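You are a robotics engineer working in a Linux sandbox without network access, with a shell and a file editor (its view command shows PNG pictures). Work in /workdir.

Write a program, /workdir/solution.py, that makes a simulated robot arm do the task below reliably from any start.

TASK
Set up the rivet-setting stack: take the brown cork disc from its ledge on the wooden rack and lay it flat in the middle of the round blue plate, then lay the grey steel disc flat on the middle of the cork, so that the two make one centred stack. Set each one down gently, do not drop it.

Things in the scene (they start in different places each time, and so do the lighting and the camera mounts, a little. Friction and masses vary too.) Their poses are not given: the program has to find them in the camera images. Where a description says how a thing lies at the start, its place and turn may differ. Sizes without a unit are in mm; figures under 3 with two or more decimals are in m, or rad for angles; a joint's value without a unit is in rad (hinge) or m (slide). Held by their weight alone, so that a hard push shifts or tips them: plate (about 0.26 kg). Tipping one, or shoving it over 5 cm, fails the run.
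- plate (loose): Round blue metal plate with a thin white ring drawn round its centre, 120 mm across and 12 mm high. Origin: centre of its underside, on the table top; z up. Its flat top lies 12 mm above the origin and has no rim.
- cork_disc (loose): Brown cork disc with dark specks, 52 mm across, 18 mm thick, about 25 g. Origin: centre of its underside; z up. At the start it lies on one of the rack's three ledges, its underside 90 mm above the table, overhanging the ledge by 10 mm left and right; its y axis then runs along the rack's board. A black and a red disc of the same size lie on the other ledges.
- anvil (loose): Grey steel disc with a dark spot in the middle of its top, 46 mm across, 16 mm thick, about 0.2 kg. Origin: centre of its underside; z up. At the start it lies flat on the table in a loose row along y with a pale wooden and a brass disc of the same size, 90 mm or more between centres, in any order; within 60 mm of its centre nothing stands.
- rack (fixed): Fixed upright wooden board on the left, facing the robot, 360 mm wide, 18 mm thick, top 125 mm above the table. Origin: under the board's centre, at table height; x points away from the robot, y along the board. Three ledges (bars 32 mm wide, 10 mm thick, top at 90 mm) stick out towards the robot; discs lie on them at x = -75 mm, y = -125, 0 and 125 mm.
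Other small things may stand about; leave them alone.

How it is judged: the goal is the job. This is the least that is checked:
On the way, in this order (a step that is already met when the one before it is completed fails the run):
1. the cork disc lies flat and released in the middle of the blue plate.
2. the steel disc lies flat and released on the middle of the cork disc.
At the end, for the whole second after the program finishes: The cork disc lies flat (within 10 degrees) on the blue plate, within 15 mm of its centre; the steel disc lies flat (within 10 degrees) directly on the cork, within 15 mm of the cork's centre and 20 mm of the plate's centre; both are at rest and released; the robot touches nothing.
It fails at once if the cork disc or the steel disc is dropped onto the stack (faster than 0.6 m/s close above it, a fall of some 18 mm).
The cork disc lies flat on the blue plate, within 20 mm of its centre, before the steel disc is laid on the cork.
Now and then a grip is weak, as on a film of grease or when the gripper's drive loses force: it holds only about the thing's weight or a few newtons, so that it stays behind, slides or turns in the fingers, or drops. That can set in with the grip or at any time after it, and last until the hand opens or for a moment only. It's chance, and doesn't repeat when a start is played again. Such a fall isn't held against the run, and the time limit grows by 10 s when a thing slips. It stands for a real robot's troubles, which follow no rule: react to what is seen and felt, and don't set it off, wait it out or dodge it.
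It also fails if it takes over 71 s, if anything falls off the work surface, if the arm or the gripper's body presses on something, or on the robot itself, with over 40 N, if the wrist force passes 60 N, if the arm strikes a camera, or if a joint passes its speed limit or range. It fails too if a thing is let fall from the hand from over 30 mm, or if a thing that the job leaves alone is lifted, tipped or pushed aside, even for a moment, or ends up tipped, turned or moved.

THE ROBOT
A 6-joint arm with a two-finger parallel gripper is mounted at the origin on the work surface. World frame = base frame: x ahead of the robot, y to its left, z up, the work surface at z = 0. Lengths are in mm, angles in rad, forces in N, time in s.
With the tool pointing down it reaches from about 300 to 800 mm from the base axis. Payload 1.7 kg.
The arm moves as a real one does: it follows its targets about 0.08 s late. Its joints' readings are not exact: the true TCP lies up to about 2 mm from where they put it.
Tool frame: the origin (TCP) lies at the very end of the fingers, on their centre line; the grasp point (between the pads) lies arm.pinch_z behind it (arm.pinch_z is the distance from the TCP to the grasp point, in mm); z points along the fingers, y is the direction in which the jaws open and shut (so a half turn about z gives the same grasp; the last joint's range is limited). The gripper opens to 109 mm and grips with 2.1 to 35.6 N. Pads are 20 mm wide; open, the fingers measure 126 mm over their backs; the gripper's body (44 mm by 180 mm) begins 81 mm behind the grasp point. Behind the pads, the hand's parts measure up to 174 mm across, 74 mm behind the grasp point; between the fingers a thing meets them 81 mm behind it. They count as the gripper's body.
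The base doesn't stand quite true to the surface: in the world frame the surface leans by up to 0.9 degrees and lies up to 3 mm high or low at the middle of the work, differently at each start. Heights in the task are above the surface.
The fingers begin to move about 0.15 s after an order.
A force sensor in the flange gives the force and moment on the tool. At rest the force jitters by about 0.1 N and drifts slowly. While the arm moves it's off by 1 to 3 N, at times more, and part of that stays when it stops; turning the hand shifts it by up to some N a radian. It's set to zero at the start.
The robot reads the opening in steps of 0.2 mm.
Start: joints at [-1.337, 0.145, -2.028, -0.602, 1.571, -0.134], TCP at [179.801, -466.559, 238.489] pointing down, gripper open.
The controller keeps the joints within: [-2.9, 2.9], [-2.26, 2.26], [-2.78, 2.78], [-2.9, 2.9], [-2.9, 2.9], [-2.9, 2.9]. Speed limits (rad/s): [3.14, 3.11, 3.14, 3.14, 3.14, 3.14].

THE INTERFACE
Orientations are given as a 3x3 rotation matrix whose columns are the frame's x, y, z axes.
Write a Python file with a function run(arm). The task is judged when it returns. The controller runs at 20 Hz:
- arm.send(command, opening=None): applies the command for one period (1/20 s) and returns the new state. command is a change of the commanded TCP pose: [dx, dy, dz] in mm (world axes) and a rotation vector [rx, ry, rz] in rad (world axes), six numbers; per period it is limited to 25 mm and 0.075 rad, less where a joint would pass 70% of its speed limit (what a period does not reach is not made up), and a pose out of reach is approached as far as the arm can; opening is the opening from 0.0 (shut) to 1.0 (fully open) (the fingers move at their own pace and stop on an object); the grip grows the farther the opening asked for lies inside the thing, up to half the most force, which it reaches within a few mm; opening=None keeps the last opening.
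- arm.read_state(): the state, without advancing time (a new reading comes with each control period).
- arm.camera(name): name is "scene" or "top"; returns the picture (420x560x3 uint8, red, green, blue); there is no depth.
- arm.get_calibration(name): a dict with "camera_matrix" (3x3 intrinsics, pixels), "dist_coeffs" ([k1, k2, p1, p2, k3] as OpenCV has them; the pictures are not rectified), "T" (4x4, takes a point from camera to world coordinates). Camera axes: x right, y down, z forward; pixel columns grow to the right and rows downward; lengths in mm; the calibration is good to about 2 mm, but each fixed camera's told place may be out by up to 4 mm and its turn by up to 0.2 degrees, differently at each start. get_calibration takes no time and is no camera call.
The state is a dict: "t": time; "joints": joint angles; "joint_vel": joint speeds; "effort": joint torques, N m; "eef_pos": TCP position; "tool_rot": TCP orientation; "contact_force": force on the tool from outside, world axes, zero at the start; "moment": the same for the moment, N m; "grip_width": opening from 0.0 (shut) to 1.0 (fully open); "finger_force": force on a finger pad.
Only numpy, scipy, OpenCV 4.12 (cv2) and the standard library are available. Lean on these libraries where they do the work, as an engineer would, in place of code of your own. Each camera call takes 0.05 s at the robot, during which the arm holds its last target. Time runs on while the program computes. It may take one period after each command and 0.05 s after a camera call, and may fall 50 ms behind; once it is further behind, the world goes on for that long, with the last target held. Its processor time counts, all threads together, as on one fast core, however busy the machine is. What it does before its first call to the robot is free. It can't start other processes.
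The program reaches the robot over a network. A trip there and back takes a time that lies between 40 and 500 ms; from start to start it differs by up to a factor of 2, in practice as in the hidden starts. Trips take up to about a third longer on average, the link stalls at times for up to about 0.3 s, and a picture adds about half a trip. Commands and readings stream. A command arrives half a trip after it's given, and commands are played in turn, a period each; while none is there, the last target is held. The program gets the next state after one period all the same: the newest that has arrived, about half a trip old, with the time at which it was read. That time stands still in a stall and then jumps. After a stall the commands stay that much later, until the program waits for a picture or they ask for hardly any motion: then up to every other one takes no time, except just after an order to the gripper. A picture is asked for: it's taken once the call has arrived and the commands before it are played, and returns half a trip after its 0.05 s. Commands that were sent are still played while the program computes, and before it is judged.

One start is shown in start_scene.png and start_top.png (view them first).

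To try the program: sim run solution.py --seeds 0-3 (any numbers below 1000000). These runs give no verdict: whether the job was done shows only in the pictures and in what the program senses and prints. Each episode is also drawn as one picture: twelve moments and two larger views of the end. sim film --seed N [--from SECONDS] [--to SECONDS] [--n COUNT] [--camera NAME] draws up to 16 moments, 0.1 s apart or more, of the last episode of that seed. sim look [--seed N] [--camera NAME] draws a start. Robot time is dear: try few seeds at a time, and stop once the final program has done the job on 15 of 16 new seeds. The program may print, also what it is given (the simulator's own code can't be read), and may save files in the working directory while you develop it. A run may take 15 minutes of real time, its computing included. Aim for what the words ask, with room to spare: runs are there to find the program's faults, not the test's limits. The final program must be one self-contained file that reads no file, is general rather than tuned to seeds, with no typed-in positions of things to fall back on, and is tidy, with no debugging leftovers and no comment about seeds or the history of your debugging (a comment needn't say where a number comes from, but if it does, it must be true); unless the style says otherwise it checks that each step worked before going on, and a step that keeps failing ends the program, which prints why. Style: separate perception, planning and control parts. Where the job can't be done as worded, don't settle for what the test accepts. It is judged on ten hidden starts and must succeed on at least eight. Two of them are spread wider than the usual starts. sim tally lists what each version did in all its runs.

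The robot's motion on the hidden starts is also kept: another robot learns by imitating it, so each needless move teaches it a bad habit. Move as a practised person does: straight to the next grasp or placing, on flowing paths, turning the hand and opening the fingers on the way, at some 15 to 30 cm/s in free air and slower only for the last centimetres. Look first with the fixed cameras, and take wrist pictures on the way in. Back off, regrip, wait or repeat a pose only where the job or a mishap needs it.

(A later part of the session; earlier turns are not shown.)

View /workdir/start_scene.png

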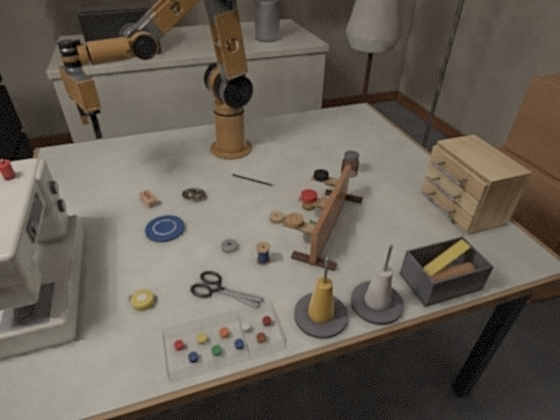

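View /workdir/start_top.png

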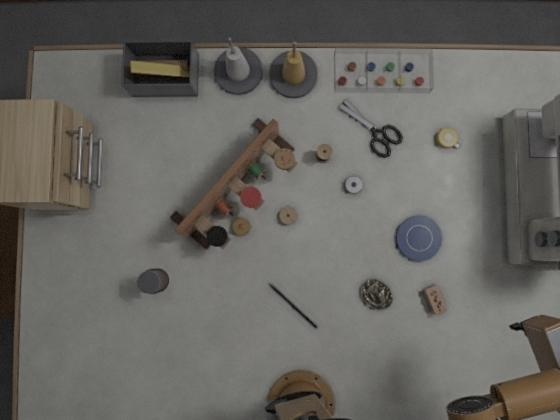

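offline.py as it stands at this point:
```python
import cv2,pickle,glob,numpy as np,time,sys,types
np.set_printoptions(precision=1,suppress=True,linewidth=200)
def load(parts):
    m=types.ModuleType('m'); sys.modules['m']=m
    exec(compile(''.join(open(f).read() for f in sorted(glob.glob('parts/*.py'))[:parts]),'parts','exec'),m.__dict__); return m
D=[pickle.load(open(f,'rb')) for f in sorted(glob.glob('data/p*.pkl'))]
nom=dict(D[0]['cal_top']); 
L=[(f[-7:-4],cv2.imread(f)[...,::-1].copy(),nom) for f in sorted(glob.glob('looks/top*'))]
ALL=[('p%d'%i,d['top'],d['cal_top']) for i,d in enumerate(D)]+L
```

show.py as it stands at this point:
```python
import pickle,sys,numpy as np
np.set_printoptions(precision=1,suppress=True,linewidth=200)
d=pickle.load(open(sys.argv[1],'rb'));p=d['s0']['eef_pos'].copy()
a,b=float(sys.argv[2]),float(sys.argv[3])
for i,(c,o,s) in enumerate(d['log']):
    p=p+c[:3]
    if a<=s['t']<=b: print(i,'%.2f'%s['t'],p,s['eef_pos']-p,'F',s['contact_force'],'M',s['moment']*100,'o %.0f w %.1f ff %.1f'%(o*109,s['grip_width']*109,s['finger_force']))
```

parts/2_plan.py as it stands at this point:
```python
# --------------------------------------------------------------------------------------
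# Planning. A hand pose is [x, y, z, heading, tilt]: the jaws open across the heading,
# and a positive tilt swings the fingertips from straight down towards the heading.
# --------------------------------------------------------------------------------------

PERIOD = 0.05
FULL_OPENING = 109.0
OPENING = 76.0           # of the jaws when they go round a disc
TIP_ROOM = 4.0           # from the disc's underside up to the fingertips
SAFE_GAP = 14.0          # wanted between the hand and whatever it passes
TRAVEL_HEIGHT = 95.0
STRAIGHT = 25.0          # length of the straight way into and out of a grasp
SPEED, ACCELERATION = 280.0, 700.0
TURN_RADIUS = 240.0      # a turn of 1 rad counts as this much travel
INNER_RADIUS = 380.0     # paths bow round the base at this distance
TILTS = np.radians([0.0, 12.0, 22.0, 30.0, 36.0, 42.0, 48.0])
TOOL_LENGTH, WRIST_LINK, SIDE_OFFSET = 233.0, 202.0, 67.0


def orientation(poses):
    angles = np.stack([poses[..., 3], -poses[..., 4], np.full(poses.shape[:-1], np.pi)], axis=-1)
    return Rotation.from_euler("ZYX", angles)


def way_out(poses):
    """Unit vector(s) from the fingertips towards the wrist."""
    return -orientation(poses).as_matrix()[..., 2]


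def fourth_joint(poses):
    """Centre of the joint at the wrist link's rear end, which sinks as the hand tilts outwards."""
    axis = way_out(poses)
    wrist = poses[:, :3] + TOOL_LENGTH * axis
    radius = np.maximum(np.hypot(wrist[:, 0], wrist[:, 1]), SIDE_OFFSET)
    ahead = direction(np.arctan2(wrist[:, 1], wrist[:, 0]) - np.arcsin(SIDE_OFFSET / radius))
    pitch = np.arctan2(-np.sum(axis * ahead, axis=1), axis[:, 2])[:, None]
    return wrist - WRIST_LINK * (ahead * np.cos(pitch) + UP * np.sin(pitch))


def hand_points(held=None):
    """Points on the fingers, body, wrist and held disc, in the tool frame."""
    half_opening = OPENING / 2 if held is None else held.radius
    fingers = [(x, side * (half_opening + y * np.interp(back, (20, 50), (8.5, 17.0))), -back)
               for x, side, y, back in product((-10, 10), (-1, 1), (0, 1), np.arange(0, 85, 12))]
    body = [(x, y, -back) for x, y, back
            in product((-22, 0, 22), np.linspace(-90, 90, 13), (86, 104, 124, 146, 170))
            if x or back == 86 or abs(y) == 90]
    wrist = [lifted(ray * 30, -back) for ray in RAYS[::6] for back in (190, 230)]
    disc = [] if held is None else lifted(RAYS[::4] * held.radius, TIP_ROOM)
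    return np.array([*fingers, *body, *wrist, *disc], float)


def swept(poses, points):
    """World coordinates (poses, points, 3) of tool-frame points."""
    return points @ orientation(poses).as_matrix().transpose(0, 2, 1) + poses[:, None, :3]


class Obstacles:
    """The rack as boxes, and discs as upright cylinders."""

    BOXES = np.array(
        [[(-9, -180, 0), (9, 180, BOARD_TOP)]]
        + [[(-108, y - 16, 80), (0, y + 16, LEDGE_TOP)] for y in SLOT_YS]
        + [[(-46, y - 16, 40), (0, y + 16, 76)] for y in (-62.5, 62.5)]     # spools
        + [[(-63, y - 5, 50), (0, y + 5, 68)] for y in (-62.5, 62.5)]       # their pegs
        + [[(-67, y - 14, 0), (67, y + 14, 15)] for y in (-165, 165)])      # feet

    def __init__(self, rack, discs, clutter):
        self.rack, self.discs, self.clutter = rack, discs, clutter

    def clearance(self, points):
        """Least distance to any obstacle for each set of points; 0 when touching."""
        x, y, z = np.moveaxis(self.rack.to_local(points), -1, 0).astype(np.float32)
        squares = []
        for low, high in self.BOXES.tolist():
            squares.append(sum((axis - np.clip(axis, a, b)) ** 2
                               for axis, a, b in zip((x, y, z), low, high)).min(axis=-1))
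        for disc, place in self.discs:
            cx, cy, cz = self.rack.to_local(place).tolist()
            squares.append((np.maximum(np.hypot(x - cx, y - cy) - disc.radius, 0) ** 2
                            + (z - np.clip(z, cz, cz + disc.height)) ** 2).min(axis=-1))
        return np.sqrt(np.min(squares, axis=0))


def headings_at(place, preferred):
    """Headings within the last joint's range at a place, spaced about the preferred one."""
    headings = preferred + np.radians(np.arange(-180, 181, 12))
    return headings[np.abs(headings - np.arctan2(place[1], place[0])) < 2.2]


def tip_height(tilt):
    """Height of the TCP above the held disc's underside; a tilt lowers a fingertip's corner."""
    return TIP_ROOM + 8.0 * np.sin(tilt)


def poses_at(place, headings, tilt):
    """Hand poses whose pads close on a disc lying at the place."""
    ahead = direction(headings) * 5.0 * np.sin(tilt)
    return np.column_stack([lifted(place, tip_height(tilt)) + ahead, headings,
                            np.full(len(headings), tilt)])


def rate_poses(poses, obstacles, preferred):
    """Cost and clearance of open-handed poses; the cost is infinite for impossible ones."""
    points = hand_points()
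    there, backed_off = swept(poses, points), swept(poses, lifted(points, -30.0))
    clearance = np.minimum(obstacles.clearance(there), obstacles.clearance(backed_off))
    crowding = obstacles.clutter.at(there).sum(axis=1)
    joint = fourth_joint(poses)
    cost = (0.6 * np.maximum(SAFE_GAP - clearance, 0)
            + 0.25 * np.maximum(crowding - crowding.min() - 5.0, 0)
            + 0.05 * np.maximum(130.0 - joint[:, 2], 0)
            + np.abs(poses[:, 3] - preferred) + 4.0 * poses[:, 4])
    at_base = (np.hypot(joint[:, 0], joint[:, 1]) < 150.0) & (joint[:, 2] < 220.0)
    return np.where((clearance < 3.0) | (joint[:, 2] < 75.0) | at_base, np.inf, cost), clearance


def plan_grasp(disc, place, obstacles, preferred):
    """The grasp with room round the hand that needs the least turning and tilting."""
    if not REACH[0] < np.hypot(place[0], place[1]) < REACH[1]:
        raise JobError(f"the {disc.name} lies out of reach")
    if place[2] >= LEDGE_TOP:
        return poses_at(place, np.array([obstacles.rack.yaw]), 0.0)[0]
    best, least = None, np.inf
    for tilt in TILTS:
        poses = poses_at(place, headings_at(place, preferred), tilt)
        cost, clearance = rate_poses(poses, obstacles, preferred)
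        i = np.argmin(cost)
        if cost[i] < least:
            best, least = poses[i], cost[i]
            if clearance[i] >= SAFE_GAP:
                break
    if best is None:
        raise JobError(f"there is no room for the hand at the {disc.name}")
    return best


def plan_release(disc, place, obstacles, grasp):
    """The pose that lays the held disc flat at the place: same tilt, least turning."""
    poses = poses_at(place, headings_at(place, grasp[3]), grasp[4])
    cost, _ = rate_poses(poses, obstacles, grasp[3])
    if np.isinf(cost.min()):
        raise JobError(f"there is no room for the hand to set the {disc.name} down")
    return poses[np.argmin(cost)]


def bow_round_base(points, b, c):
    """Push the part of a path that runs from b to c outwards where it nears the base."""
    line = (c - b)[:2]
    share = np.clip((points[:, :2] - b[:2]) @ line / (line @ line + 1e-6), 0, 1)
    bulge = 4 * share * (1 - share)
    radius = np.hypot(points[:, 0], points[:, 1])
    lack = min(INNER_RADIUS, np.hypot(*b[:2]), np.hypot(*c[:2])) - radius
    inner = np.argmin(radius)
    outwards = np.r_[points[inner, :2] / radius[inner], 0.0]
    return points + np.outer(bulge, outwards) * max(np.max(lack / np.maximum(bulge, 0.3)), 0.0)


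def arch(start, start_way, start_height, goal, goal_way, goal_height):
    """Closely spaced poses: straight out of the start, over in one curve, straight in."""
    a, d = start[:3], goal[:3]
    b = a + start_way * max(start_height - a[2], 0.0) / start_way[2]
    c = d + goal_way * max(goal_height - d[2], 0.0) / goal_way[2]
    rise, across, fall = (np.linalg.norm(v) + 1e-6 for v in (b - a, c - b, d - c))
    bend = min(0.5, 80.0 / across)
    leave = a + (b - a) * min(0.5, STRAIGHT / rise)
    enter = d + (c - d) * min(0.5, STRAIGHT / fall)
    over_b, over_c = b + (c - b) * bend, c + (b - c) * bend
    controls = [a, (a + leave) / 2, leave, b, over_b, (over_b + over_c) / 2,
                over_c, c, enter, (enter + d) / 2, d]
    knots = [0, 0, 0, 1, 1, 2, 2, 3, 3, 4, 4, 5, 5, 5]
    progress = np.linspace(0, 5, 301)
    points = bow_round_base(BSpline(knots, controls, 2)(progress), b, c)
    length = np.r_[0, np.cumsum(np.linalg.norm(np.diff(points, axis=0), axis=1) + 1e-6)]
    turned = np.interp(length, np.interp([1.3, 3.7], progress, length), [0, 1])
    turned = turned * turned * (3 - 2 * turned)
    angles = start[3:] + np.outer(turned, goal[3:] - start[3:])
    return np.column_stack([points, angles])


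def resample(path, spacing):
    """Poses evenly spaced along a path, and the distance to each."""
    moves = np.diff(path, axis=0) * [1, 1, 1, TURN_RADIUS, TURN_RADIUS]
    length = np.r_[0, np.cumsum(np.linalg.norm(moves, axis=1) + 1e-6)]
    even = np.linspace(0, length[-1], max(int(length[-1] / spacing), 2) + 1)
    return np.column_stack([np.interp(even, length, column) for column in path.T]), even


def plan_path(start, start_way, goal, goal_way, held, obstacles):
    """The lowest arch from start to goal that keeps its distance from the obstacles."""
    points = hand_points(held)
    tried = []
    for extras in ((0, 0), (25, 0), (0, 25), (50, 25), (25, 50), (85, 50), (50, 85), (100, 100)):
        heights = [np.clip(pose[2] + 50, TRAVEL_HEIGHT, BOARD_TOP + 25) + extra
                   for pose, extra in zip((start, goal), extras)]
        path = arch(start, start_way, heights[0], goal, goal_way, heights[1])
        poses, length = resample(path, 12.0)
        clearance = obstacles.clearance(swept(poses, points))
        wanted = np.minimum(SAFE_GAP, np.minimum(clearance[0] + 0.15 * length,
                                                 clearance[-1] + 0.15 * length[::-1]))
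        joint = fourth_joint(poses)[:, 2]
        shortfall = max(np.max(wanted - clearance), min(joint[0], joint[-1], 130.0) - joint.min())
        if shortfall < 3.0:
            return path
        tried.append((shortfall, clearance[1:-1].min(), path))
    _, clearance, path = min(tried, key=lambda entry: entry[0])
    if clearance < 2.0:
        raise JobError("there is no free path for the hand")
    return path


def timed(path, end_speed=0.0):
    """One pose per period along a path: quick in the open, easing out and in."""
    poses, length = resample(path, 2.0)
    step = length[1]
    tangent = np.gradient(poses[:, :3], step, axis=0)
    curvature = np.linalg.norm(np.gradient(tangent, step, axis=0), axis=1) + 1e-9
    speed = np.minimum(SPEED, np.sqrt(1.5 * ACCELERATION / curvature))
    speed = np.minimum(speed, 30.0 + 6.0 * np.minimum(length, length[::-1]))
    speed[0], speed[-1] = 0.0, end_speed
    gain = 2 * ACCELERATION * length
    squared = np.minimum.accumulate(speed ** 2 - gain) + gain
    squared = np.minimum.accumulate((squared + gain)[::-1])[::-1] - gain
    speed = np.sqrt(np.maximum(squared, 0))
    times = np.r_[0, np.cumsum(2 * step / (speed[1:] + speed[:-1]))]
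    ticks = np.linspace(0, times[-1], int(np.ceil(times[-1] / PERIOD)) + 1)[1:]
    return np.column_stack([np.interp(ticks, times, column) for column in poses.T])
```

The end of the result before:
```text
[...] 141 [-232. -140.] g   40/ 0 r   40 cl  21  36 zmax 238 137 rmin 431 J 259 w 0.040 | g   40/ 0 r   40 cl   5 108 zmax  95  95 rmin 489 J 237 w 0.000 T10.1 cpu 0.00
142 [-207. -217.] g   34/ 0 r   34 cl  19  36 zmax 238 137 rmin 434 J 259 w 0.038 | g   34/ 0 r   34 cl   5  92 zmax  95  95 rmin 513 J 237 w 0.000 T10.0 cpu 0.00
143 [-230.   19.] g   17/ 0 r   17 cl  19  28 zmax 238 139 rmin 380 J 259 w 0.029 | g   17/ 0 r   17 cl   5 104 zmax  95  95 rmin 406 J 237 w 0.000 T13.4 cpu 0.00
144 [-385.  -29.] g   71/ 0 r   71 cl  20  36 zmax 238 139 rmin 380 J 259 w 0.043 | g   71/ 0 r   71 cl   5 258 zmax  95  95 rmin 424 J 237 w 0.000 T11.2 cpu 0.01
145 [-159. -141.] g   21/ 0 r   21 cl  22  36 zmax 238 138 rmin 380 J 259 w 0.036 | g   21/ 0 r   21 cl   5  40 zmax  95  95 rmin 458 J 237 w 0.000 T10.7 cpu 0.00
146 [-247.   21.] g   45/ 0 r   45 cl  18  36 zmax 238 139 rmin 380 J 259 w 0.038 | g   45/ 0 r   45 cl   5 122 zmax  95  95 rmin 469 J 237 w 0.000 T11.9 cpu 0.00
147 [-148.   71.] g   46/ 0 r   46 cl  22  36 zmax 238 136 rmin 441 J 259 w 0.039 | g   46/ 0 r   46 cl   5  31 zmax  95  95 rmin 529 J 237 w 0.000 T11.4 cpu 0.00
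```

```bash
cd /workdir; python3 - <<'E'
s=open('parts/2_plan.py').read()
s=s.replace("(86, 104, 124, 146, 170))","(92, 108, 126, 146, 170))").replace("back == 86","back == 92")
s=s.replace('''    wrist = [''','''    slides = [(x, side * (half_opening + y), -85)
              for x, side, y in product((-18, 18), (-1, 1), (0, 16, 32))]
    wrist = [''').replace("*fingers, *body","*fingers, *slides, *body")
open('parts/2_plan.py','w').write(s)
E
cat > t8.py <<'E'
from offline import *
m=load(5)
class NoC:
    def at(s,p): return np.zeros(p.shape[:-1])
n,im,cal=[a for a in ALL if a[0]=='121'][0]
v=m.View(im,cal);J=m.Job.__new__(m.Job);J.plate=m.find_plate(v);J.rack,J.cork_slot=m.find_rack(v);s=m.find_steel(v);J.places={m.CORK:J.plate,m.STEEL:s};J.clutter=NoC()
ob=J.obstacles(0,m.STEEL)
H=J.rack.yaw+np.radians(np.arange(-18,19,6))
for t in range(36,62,4):
    P=m.poses_at(s,H,np.radians(t));c,cl=m.rate_poses(P,ob,J.rack.yaw);print(t,cl,m.fourth_joint(P)[:,2],m.fourth_joint(P)[3])
E
python3 t8.py
```

```text
36 [0. 0. 0. 0. 0. 0. 0.] [ 90.2  97.1 105.6 115.8 127.6 140.8 155.2] [281.5  75.1 115.8]
40 [0. 0. 0. 0. 0. 0. 0.] [ 70.2  77.6  86.9  98.2 111.4 126.5 143. ] [277.8  68.9  98.2]
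44 [0.  0.  0.  1.8 0.  0.  0. ] [ 49.6  57.3  67.3  79.6  94.3 111.3 130.2] [275.2  63.1  79.6]
48 [0.  0.  0.  6.6 0.7 0.  0. ] [ 28.4  36.4  46.8  60.   76.1  95.1 116.6] [273.7  57.6  60. ]
52 [ 0.   0.4  4.8 11.6  5.4  0.6  0. ] [  6.8  14.7  25.4  39.2  56.6  77.7 102.2] [273.5  52.3  39.2]
56 [ 0.   2.5 10.5 17.  10.9  5.3  2.2] [-15.1  -7.5   3.   17.2  35.7  59.   86.8] [274.9  47.2  17.2]
60 [ 4.4  8.  15.9 22.4 16.5 10.5  6.2] [-37.3 -30.2 -20.1  -6.   13.3  38.7  70.1] [278.2  42.4  -6. ]
```

```bash
cd /workdir; sed -i 's/TILTS = .*/TILTS = np.radians([0.0, 12.0, 22.0, 30.0, 36.0, 40.0, 43.0, 46.0, 49.0])/; s/np.arange(-180, 181, 12)/np.arange(-180, 181, 6)/; s/joint\[:, 2\] < 75.0/joint[:, 2] < 65.0/' parts/2_plan.py; python3 t7.py | grep -E '^(p|121|137|134|101)'; cat parts/*.py wrap.py > dev.py; for s in 121 137 2-3; do sim run dev.py --seeds $s; done
```

```text
p0 [-202. -130.] g   59/ 0 r   53 cl  22  36 zmax 238 136 rmin 396 J 259 w 0.042 | g   53/ 0 r   53 cl   5  80 zmax  95  95 rmin 523 J 237 w 0.000 T10.2 cpu 0.01
p1 [-184.  -40.] g   46/ 0 r   22 cl  22  35 zmax 238 136 rmin 427 J 259 w 0.043 | g   22/ 0 r   22 cl   5  50 zmax  95  95 rmin 451 J 237 w 0.000 T10.2 cpu 0.01
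p2 [-144.   -8.] g   39/ 0 r   39 cl  22  36 zmax 238 139 rmin 380 J 259 w 0.039 | g   39/ 0 r   39 cl   5  26 zmax  95  95 rmin 440 J 237 w 0.000 T13.1 cpu 0.01
p3 [-286. -114.] g   23/ 0 r   23 cl  20  22 zmax 238 139 rmin 380 J 259 w 0.032 | g   23/ 0 r   23 cl   5 157 zmax  95  95 rmin 427 J 237 w 0.000 T12.7 cpu 0.01
p4 [-228. -112.] g   44/ 0 r   32 cl  22  36 zmax 238 138 rmin 393 J 259 w 0.042 | g   32/ 0 r   14 cl   5  98 zmax  95  95 rmin 505 J 237 w 0.021 T10.7 cpu 0.01
p5 [-135. -219.] g   23/ 0 r   23 cl  22  36 zmax 238 138 rmin 385 J 259 w 0.036 | g   29/ 0 r   29 cl   5  46 zmax  95  95 rmin 523 J 237 w 0.006 T11.2 cpu 0.01
p6 [-346. -199.] g   41/ 0 r   41 cl  22  36 zmax 238 139 rmin 395 J 259 w 0.037 | g   41/ 0 r   41 cl   5 224 zmax  95  95 rmin 542 J 237 w 0.000 T11.2 cpu 0.01
p7 [-267. -137.] g   39/ 0 r   39 cl  21  35 zmax 238 136 rmin 421 J 259 w 0.039 | g   45/ 0 r   39 cl   5 142 zmax  95  95 rmin 421 J 237 w 0.015 T9.2 cpu 0.01
101 [-100. -222.] g   18/ 0 r   18 cl  20  20 zmax 238 161 rmin 380 J 259 w 0.032 | g   54/ 0 r   54 cl   5  44 zmax  95  95 rmin 525 J 237 w 0.038 T11.2 cpu 0.01
121 [-67. -68.] g   54/ 0 r   54 cl  22  36 zmax 238 139 rmin 380 J 259 w 0.042 | g   54/46 r   54 cl   4  11 zmax  95  99 rmin 502 J  70 w 0.029 T12.8 cpu 0.03
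134 [-120. -185.] g   39/ 0 r   39 cl  21  23 zmax 238 139 rmin 380 J 259 w 0.036 | g   75/ 0 r   75 cl   5  29 zmax  95  95 rmin 544 J 237 w 0.031 T12.2 cpu 0.00
137 [-98. -72.] g   46/ 0 r   46 cl  22  36 zmax 238 138 rmin 394 J 259 w 0.040 | g   46/30 r   46 cl   5  17 zmax  95  97 rmin 526 J 125 w 0.022 T12.1 cpu 0.02
seed 121: ran (20.18 s, 0.09 s of it while the program computed)
  peaks (forces smoothed over 0.04 s; joint_speed as a share of its limit): {'wrist_N': 11.87, 'joint_speed': 0.43}
  printed:
    stack done: cork 4.4 mm off the plate's centre, steel 2.4 mm off the cork's
    /workdir/logs/15088600981.pkl
seed 121 drawn, picture: /workdir/pics/film_11_121.png
1 run
seed 137: ran (18.15 s, 0.1 s of it while the program computed)
  peaks (forces smoothed over 0.04 s; joint_speed as a share of its limit): {'wrist_N': 11.41, 'joint_speed': 0.35}
  printed:
    stack done: cork 5.3 mm off the plate's centre, steel 4.8 mm off the cork's
    /workdir/logs/15107561088.pkl
seed 137 drawn, picture: /workdir/pics/film_12_137.png
1 run
seed 2: ran (20.93 s, 0.08 s of it while the program computed)
  peaks (forces smoothed over 0.04 s; joint_speed as a share of its limit): {'wrist_N': 14.63, 'joint_speed': 0.28}
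  printed:
    stack done: cork 4.4 mm off the plate's centre, steel 2.6 mm off the cork's
    /workdir/logs/15130124799.pkl
seed 3: ran (16.83 s, 0.08 s of it while the program computed)
  peaks (forces smoothed over 0.04 s; joint_speed as a share of its limit): {'wrist_N': 14.26, 'joint_speed': 0.31}
  printed:
    stack done: cork 6.0 mm off the plate's centre, steel 3.2 mm off the cork's
    /workdir/logs/15126076258.pkl
seed 2 drawn, picture: /workdir/pics/film_14_2.png
seed 3 drawn, picture: /workdir/pics/film_14_3.png
2 run
```

```bash
cd /workdir; cat > ana.py <<'E'
from offline import *
m=load(5)
T=[]
for f in sys.argv[1:]:
  d=pickle.load(open(f,'rb'))
  v0={n:m.View(im,d['cal'][n]) for n,i,im in d['pics'][:2]}; sh={'top':m.shift_by_foot(v0['top'])};v0['top'].move(sh['top']); pl=m.find_plate(v0['top']);rack,ck=m.find_rack(v0['top'])
  sh['scene']=pl-m.fit_plate(v0['scene'],pl,22.)[0]
  print(f,'shift',sh['top'][:2],sh['scene'][:2],'plate',pl[:2],'cork',ck[:2],'yaw %.0f'%np.degrees(rack.yaw))
  for k,(n,i,im) in enumerate(d['pics'][2:]):
    v=m.View(im,d['cal'][n],sh[n]); p=m.fit_plate(v,pl)
    c=m.fit_cork(v,p[0]+[0,0,12],20.); st=m.fit_steel(v,p[0]+[0,0,30],12.)
    o=c[0]-p[0]
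    print('  ',n,'plate',(p[0]-pl)[:2],'%.2f'%p[1],'cork',o[:2],'hand-frame %.1f %.1f'%(o@m.direction(rack.yaw),o@m.direction(rack.yaw+np.pi/2)),'%.2f'%c[1],'steel',(st[0]-p[0])[:2],'%.2f'%st[1])
E
python3 ana.py logs/*.pkl; python3 show.py logs/15126076258.pkl 7 9.2; sim film --seed 121 --from 12 --to 19 --n 12
```

View /workdir/pics/film_11_121.png

```text
logs/14665601721.pkl shift [ 3.  -6.4] [-4.6  0.9] plate [ 525.6 -152.6] cork [587.  191.5] yaw 59
   top plate [-0.8  1. ] 0.69 cork [ 4.4 -3.2] hand-frame -0.5 -5.4 0.69 steel [-1.3  6.1] 0.00
   scene plate [-3.2  1.7] 0.52 cork [ 4.  -1.2] hand-frame 1.0 -4.1 0.59 steel [ -8. -10.] 0.05
   top plate [-0.8 -0.6] 0.37 cork [2.6 5.4] hand-frame 6.0 0.5 0.28 steel [ -5.9 -14.5] 0.01
   scene plate [-2.5  0.7] 0.51 cork [ 2.6 -1.2] hand-frame 0.3 -2.8 0.45 steel [ 5.2 -2.2] 0.70
logs/14668237174.pkl shift [-4.9 -1.7] [ 7.  -0.9] plate [ 521.5 -357.6] cork [520.7 336.9] yaw 23
   top plate [-0.6  1.7] 0.76 cork [ 3.6 -3. ] hand-frame 2.1 -4.2 0.63 steel [1.6 7.3] 0.00
   scene plate [-2.3  0.6] 0.57 cork [ 3.2 -1.2] hand-frame 2.5 -2.4 0.51 steel [-10.1   6.7] 0.07
   top plate [0.1 1.4] 0.27 cork [-2.6 12.2] hand-frame 2.4 12.2 0.30 steel [  1.  -10.4] 0.23
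   scene plate [-1.8  0.6] 0.52 cork [ 3.  -1.4] hand-frame 2.2 -2.5 0.34 steel [ 2.5 -5. ] 0.56
logs/15088600981.pkl shift [3.6 3.2] [-2.6 -5.9] plate [ 536.7 -350.7] cork [495.8 207.5] yaw 55
   top plate [ 0.2 -0.1] 0.72 cork [ 2.6 -3.6] hand-frame -1.4 -4.2 0.66 steel [0.4 9. ] 0.00
   scene plate [-1.3 -0.2] 0.59 cork [4.  1.8] hand-frame 3.8 -2.2 0.42 steel [ 0.4 -4.2] 0.52
logs/15107561088.pkl shift [-1.  -1.4] [3.3 2.6] plate [ 555.6 -227.5] cork [562.8 221.4] yaw 47
   top plate [0. 0.] 0.81 cork [ 4.2 -3.2] hand-frame 0.6 -5.3 0.76 steel [-0.7  8.4] 0.00
   scene plate [-0.6  0. ] 0.66 cork [4.8 0. ] hand-frame 3.3 -3.5 0.48 steel [0.8 0.1] 0.38
logs/15126076258.pkl shift [-2.5  2. ] [-7.3  0.9] plate [ 454.8 -246.6] cork [585.1  65.6] yaw 46
   top plate [-0.2  0.1] 0.78 cork [ 5.4 -2.6] hand-frame 1.9 -5.7 0.76 steel [4.2 7.8] 0.00
   scene plate [-1.2 -0.2] 0.53 cork [12.6  6.8] hand-frame 13.7 -4.3 0.42 steel [6.8 0.2] 0.44
logs/15130124799.pkl shift [-5.8  2.2] [-10.1  -1.1] plate [ 372.7 -416.4] cork [509.7 186.5] yaw 38
   top plate [ 0.2 -0.2] 0.82 cork [4.2 1.4] hand-frame 4.2 -1.5 0.72 steel [-8.2 -1.1] 0.01
   scene plate [-3.  -0.6] 0.43 cork [5.4 2.2] hand-frame 5.6 -1.6 0.36 steel [5.4 3.6] 0.36
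132 7.03 [ 454.8 -246.6   23.8] [-1.2 -2.1  4.9] F [-1.4 -0.9 -0.9] M [-1.4  2.1 -0.6] o 38 w 51.7 ff 17.8
133 7.08 [ 454.8 -246.6   22.7] [-1.2 -2.1  5.1] F [-1.3 -0.7 -0.6] M [-1.4  2.5  0.5] o 38 w 51.7 ff 17.8
134 7.12 [ 454.8 -246.6   21.7] [-1.  -2.1  5.8] F [-1.3 -0.7 -1.2] M [-3.4  1.8  0.3] o 38 w 51.7 ff 17.8
135 7.18 [ 454.8 -246.6   20.7] [-0.6 -1.9  5.8] F [-1.3 -0.1 -0.5] M [-0.2  2.   0.9] o 38 w 51.7 ff 17.8
136 7.22 [ 454.8 -246.6   19.9] [-0.5 -1.6  5.5] F [-0.5  0.  -0.7] M [-0.9  0.7 -1.4] o 38 w 51.7 ff 17.8
137 7.28 [ 454.8 -246.6   19.1] [-0.6 -1.   4.5] F [-1.2 -1.  -0.6] M [-2.4  3.6 -1.1] o 38 w 51.7 ff 17.8
138 7.32 [ 454.8 -246.6   18.4] [-0.7 -0.7  4.2] F [-2.1 -0.3 -1. ] M [-1.5  2.3  0.6] o 38 w 51.7 ff 17.8
139 7.32 [ 454.8 -246.6   17.8] [-0.7 -0.7  4.8] F [-2.1 -0.3 -1. ] M [-1.5  2.3  0.6] o 38 w 51.7 ff 17.8
140 7.42 [ 454.8 -246.6   17.2] [-1.  -0.1  2.8] F [-1.6 -0.  -0.7] M [-1.5  2.3 -0.7] o 38 w 51.7 ff 17.8
141 7.48 [ 454.8 -246.6   16.6] [-1.1  0.2  2.3] F [-1.6 -0.5 -1.1] M [-0.5  3.3 -0.4] o 38 w 51.7 ff 17.8
142 7.53 [ 454.8 -246.6   16. ] [-1.1  0.3  2.4] F [-1.1 -0.6 -1. ] M [-1.   3.  -1.5] o 38 w 51.7 ff 17.8
143 7.58 [ 454.8 -246.6   15.4] [-0.9  0.2  2.6] F [-1.1 -0.9 -0.7] M [-1.6  0.8  0.1] o 38 w 51.7 ff 17.8
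144 7.62 [ 454.8 -246.6   14.8] [-0.6 -0.   2.9] F [-1.1 -0.4 -0.8] M [-1.5  3.1 -0.2] o 38 w 51.7 ff 17.8
145 7.67 [ 454.8 -246.6   14.2] [-0.3 -0.2  3.1] F [-1.2 -0.3 -0. ] M [-0.3  0.5 -0.5] o 38 w 51.7 ff 17.8
146 7.72 [ 454.8 -246.6   13.6] [-0.2 -0.3  3.2] F [-1.5 -0.7 -0.4] M [-0.8  1.3 -0.7] o 38 w 51.7 ff 17.8
147 7.78 [ 454.8 -246.6   13. ] [-0.1 -0.3  3.2] F [-1.7 -0.9 -1.1] M [-0.5  2.1 -0.2] o 38 w 51.7 ff 17.8
148 7.83 [ 454.8 -246.6   12.4] [-0.1 -0.3  3.1] F [-1.6 -0.5 -0.4] M [-1.3  2.3  0.1] o 38 w 51.7 ff 17.8
149 7.88 [ 454.8 -246.6   11.8] [-0.  -0.4  3.1] F [-2.7  0.   5.2] M [24.  27.7  0.5] o 38 w 51.7 ff 17.8
150 7.92 [ 454.8 -246.6   11.8] [ 0.5 -0.7  3.1] F [-2.5 -0.   5.7] M [28.  22.   1.1] o 38 w 51.7 ff 17.8
151 7.97 [ 454.8 -246.6   13.9] [ 1. -1.  1.] F [-2.9  1.4  8.4] M [44.4 33.6  1.9] o 38 w 51.7 ff 17.8
152 8.03 [ 454.8 -246.6   13.9] [ 1.5 -1.4  1. ] F [-3.4  1.3 12.4] M [54.2 40.5  1.8] o 76 w 51.7 ff 17.8
153 8.07 [ 454.8 -246.6   13.9] [ 1.8 -1.7  1. ] F [-3.3  1.1 13.5] M [61.5 47.   2.8] o 76 w 51.7 ff 17.8
154 8.12 [ 454.8 -246.6   13.9] [ 1.9 -1.7  1. ] F [-3.4  1.  12.6] M [61.4 47.1  1.8] o 76 w 51.7 ff 17.8
155 8.18 [ 454.8 -246.6   13.9] [ 1.9 -1.7  1.1] F [-2.6  0.4  7.3] M [42.4 27.7  0.4] o 76 w 51.7 ff 17.8
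156 8.22 [ 454.8 -246.6   13.9] [ 1.9 -1.7  1.1] F [-2.9  0.9  7.1] M [43.8 28.4  0.6] o 76 w 51.7 ff 17.8
157 8.28 [ 454.8 -246.6   13.9] [ 1.7 -1.6  0.9] F [-2.5  0.3 -1. ] M [2.1 2.9 1.1] o 76 w 52.7 ff 0.0
158 8.33 [ 454.8 -246.6   13.9] [ 1.5 -1.5  0.6] F [-1.3 -0.4 -1. ] M [ 1.   4.  -0.4] o 76 w 59.1 ff 0.0
159 8.38 [ 454.8 -246.6   14.9] [ 1.3 -1.3 -0.7] F [-1.6 -0.5 -0.7] M [ 0.1  3.8 -0.8] o 76 w 64.8 ff 0.0
160 8.42 [ 454.8 -246.6   16.1] [ 1.  -1.1 -2.1] F [-1.6 -0.8 -0.9] M [-0.7  2.5 -1. ] o 76 w 70.7 ff 0.0
161 8.47 [ 454.8 -246.6   18.6] [ 0.8 -1.  -4.9] F [-1.8 -0.5 -0.6] M [-0.3  2.9  0.4] o 76 w 74.5 ff 0.0
162 8.53 [ 454.8 -246.6   22. ] [ 0.7 -0.9 -8.1] F [-1.4 -0.3 -1.2] M [-0.4  3.4 -0.1] o 76 w 75.4 ff 0.0
163 8.57 [ 454.8 -246.6   26.6] [  0.7  -0.9 -11.9] F [-0.7 -0.2 -1.2] M [ 0.6  0.8 -0. ] o 76 w 75.8 ff 0.0
164 8.63 [ 454.8 -246.6   32.8] [  0.9  -1.  -16. ] F [-1.5  0.  -1.3] M [-1.4  1.4 -0.9] o 76 w 75.9 ff 0.0
165 8.68 [ 454.8 -246.6   40.7] [  0.8  -1.  -21.3] F [-1.3 -0.1 -0.7] M [-1.   2.3 -0. ] o 76 w 75.9 ff 0.0
166 8.73 [ 454.8 -245.7   50.3] [  0.5  -1.7 -27.3] F [-1.6  0.3 -2.1] M [0.2 2.5 0.7] o 76 w 75.9 ff 0.0
167 8.78 [ 454.7 -242.7   61. ] [  0.4  -4.5 -34. ] F [-1.8  0.3 -1.6] M [-1.4  3.6 -0.4] o 76 w 75.9 ff 0.0
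168 8.82 [ 454.6 -237.5   70.4] [  0.3  -9.6 -37.4] F [-2.5  0.  -2. ] M [ 0.4  2.2 -0.5] o 76 w 75.9 ff 0.0
169 8.88 [ 454.4 -230.1   78.3] [  0.4 -16.8 -37.6] F [-2.1 -1.4 -1.5] M [-2.2  2.2 -0.3] o 76 w 75.9 ff 0.0
170 8.93 [ 454.2 -220.3   84.8] [  0.6 -25.6 -34.8] F [-0.4 -1.8 -1.6] M [-5.   3.3 -0.9] o 76 w 75.9 ff 0.0
171 8.97 [ 453.9 -207.9   89.8] [  1.1 -35.6 -29. ] F [ 1.2 -2.  -1. ] M [-6.   2.   0.8] o 76 w 75.9 ff 0.0
172 9.03 [ 453.6 -194.3   92.9] [  2.1 -43.8 -19.5] F [-0.2  0.2 -1. ] M [-5.9  2.7 -0.2] o 76 w 75.9 ff 0.0
173 9.07 [ 453.3 -180.4   94.5] [  2.7 -51.8 -13.4] F [-0.6 -0.  -0.2] M [-5.8  2.6  0. ] o 76 w 75.9 ff 0.0
174 9.13 [ 452.9 -166.5   95. ] [  3.1 -54.4  -5.5] F [-1.2 -1.4 -1.8] M [-7.3  2.  -0.6] o 76 w 75.9 ff 0.0
175 9.18 [ 452.6 -152.5   95. ] [  3.3 -56.1  -0.5] F [-0.6 -1.3  0.1] M [-2.8  3.3  0.6] o 76 w 75.9 ff 0.0
picture: /workdir/pics/part_1_121.png
```

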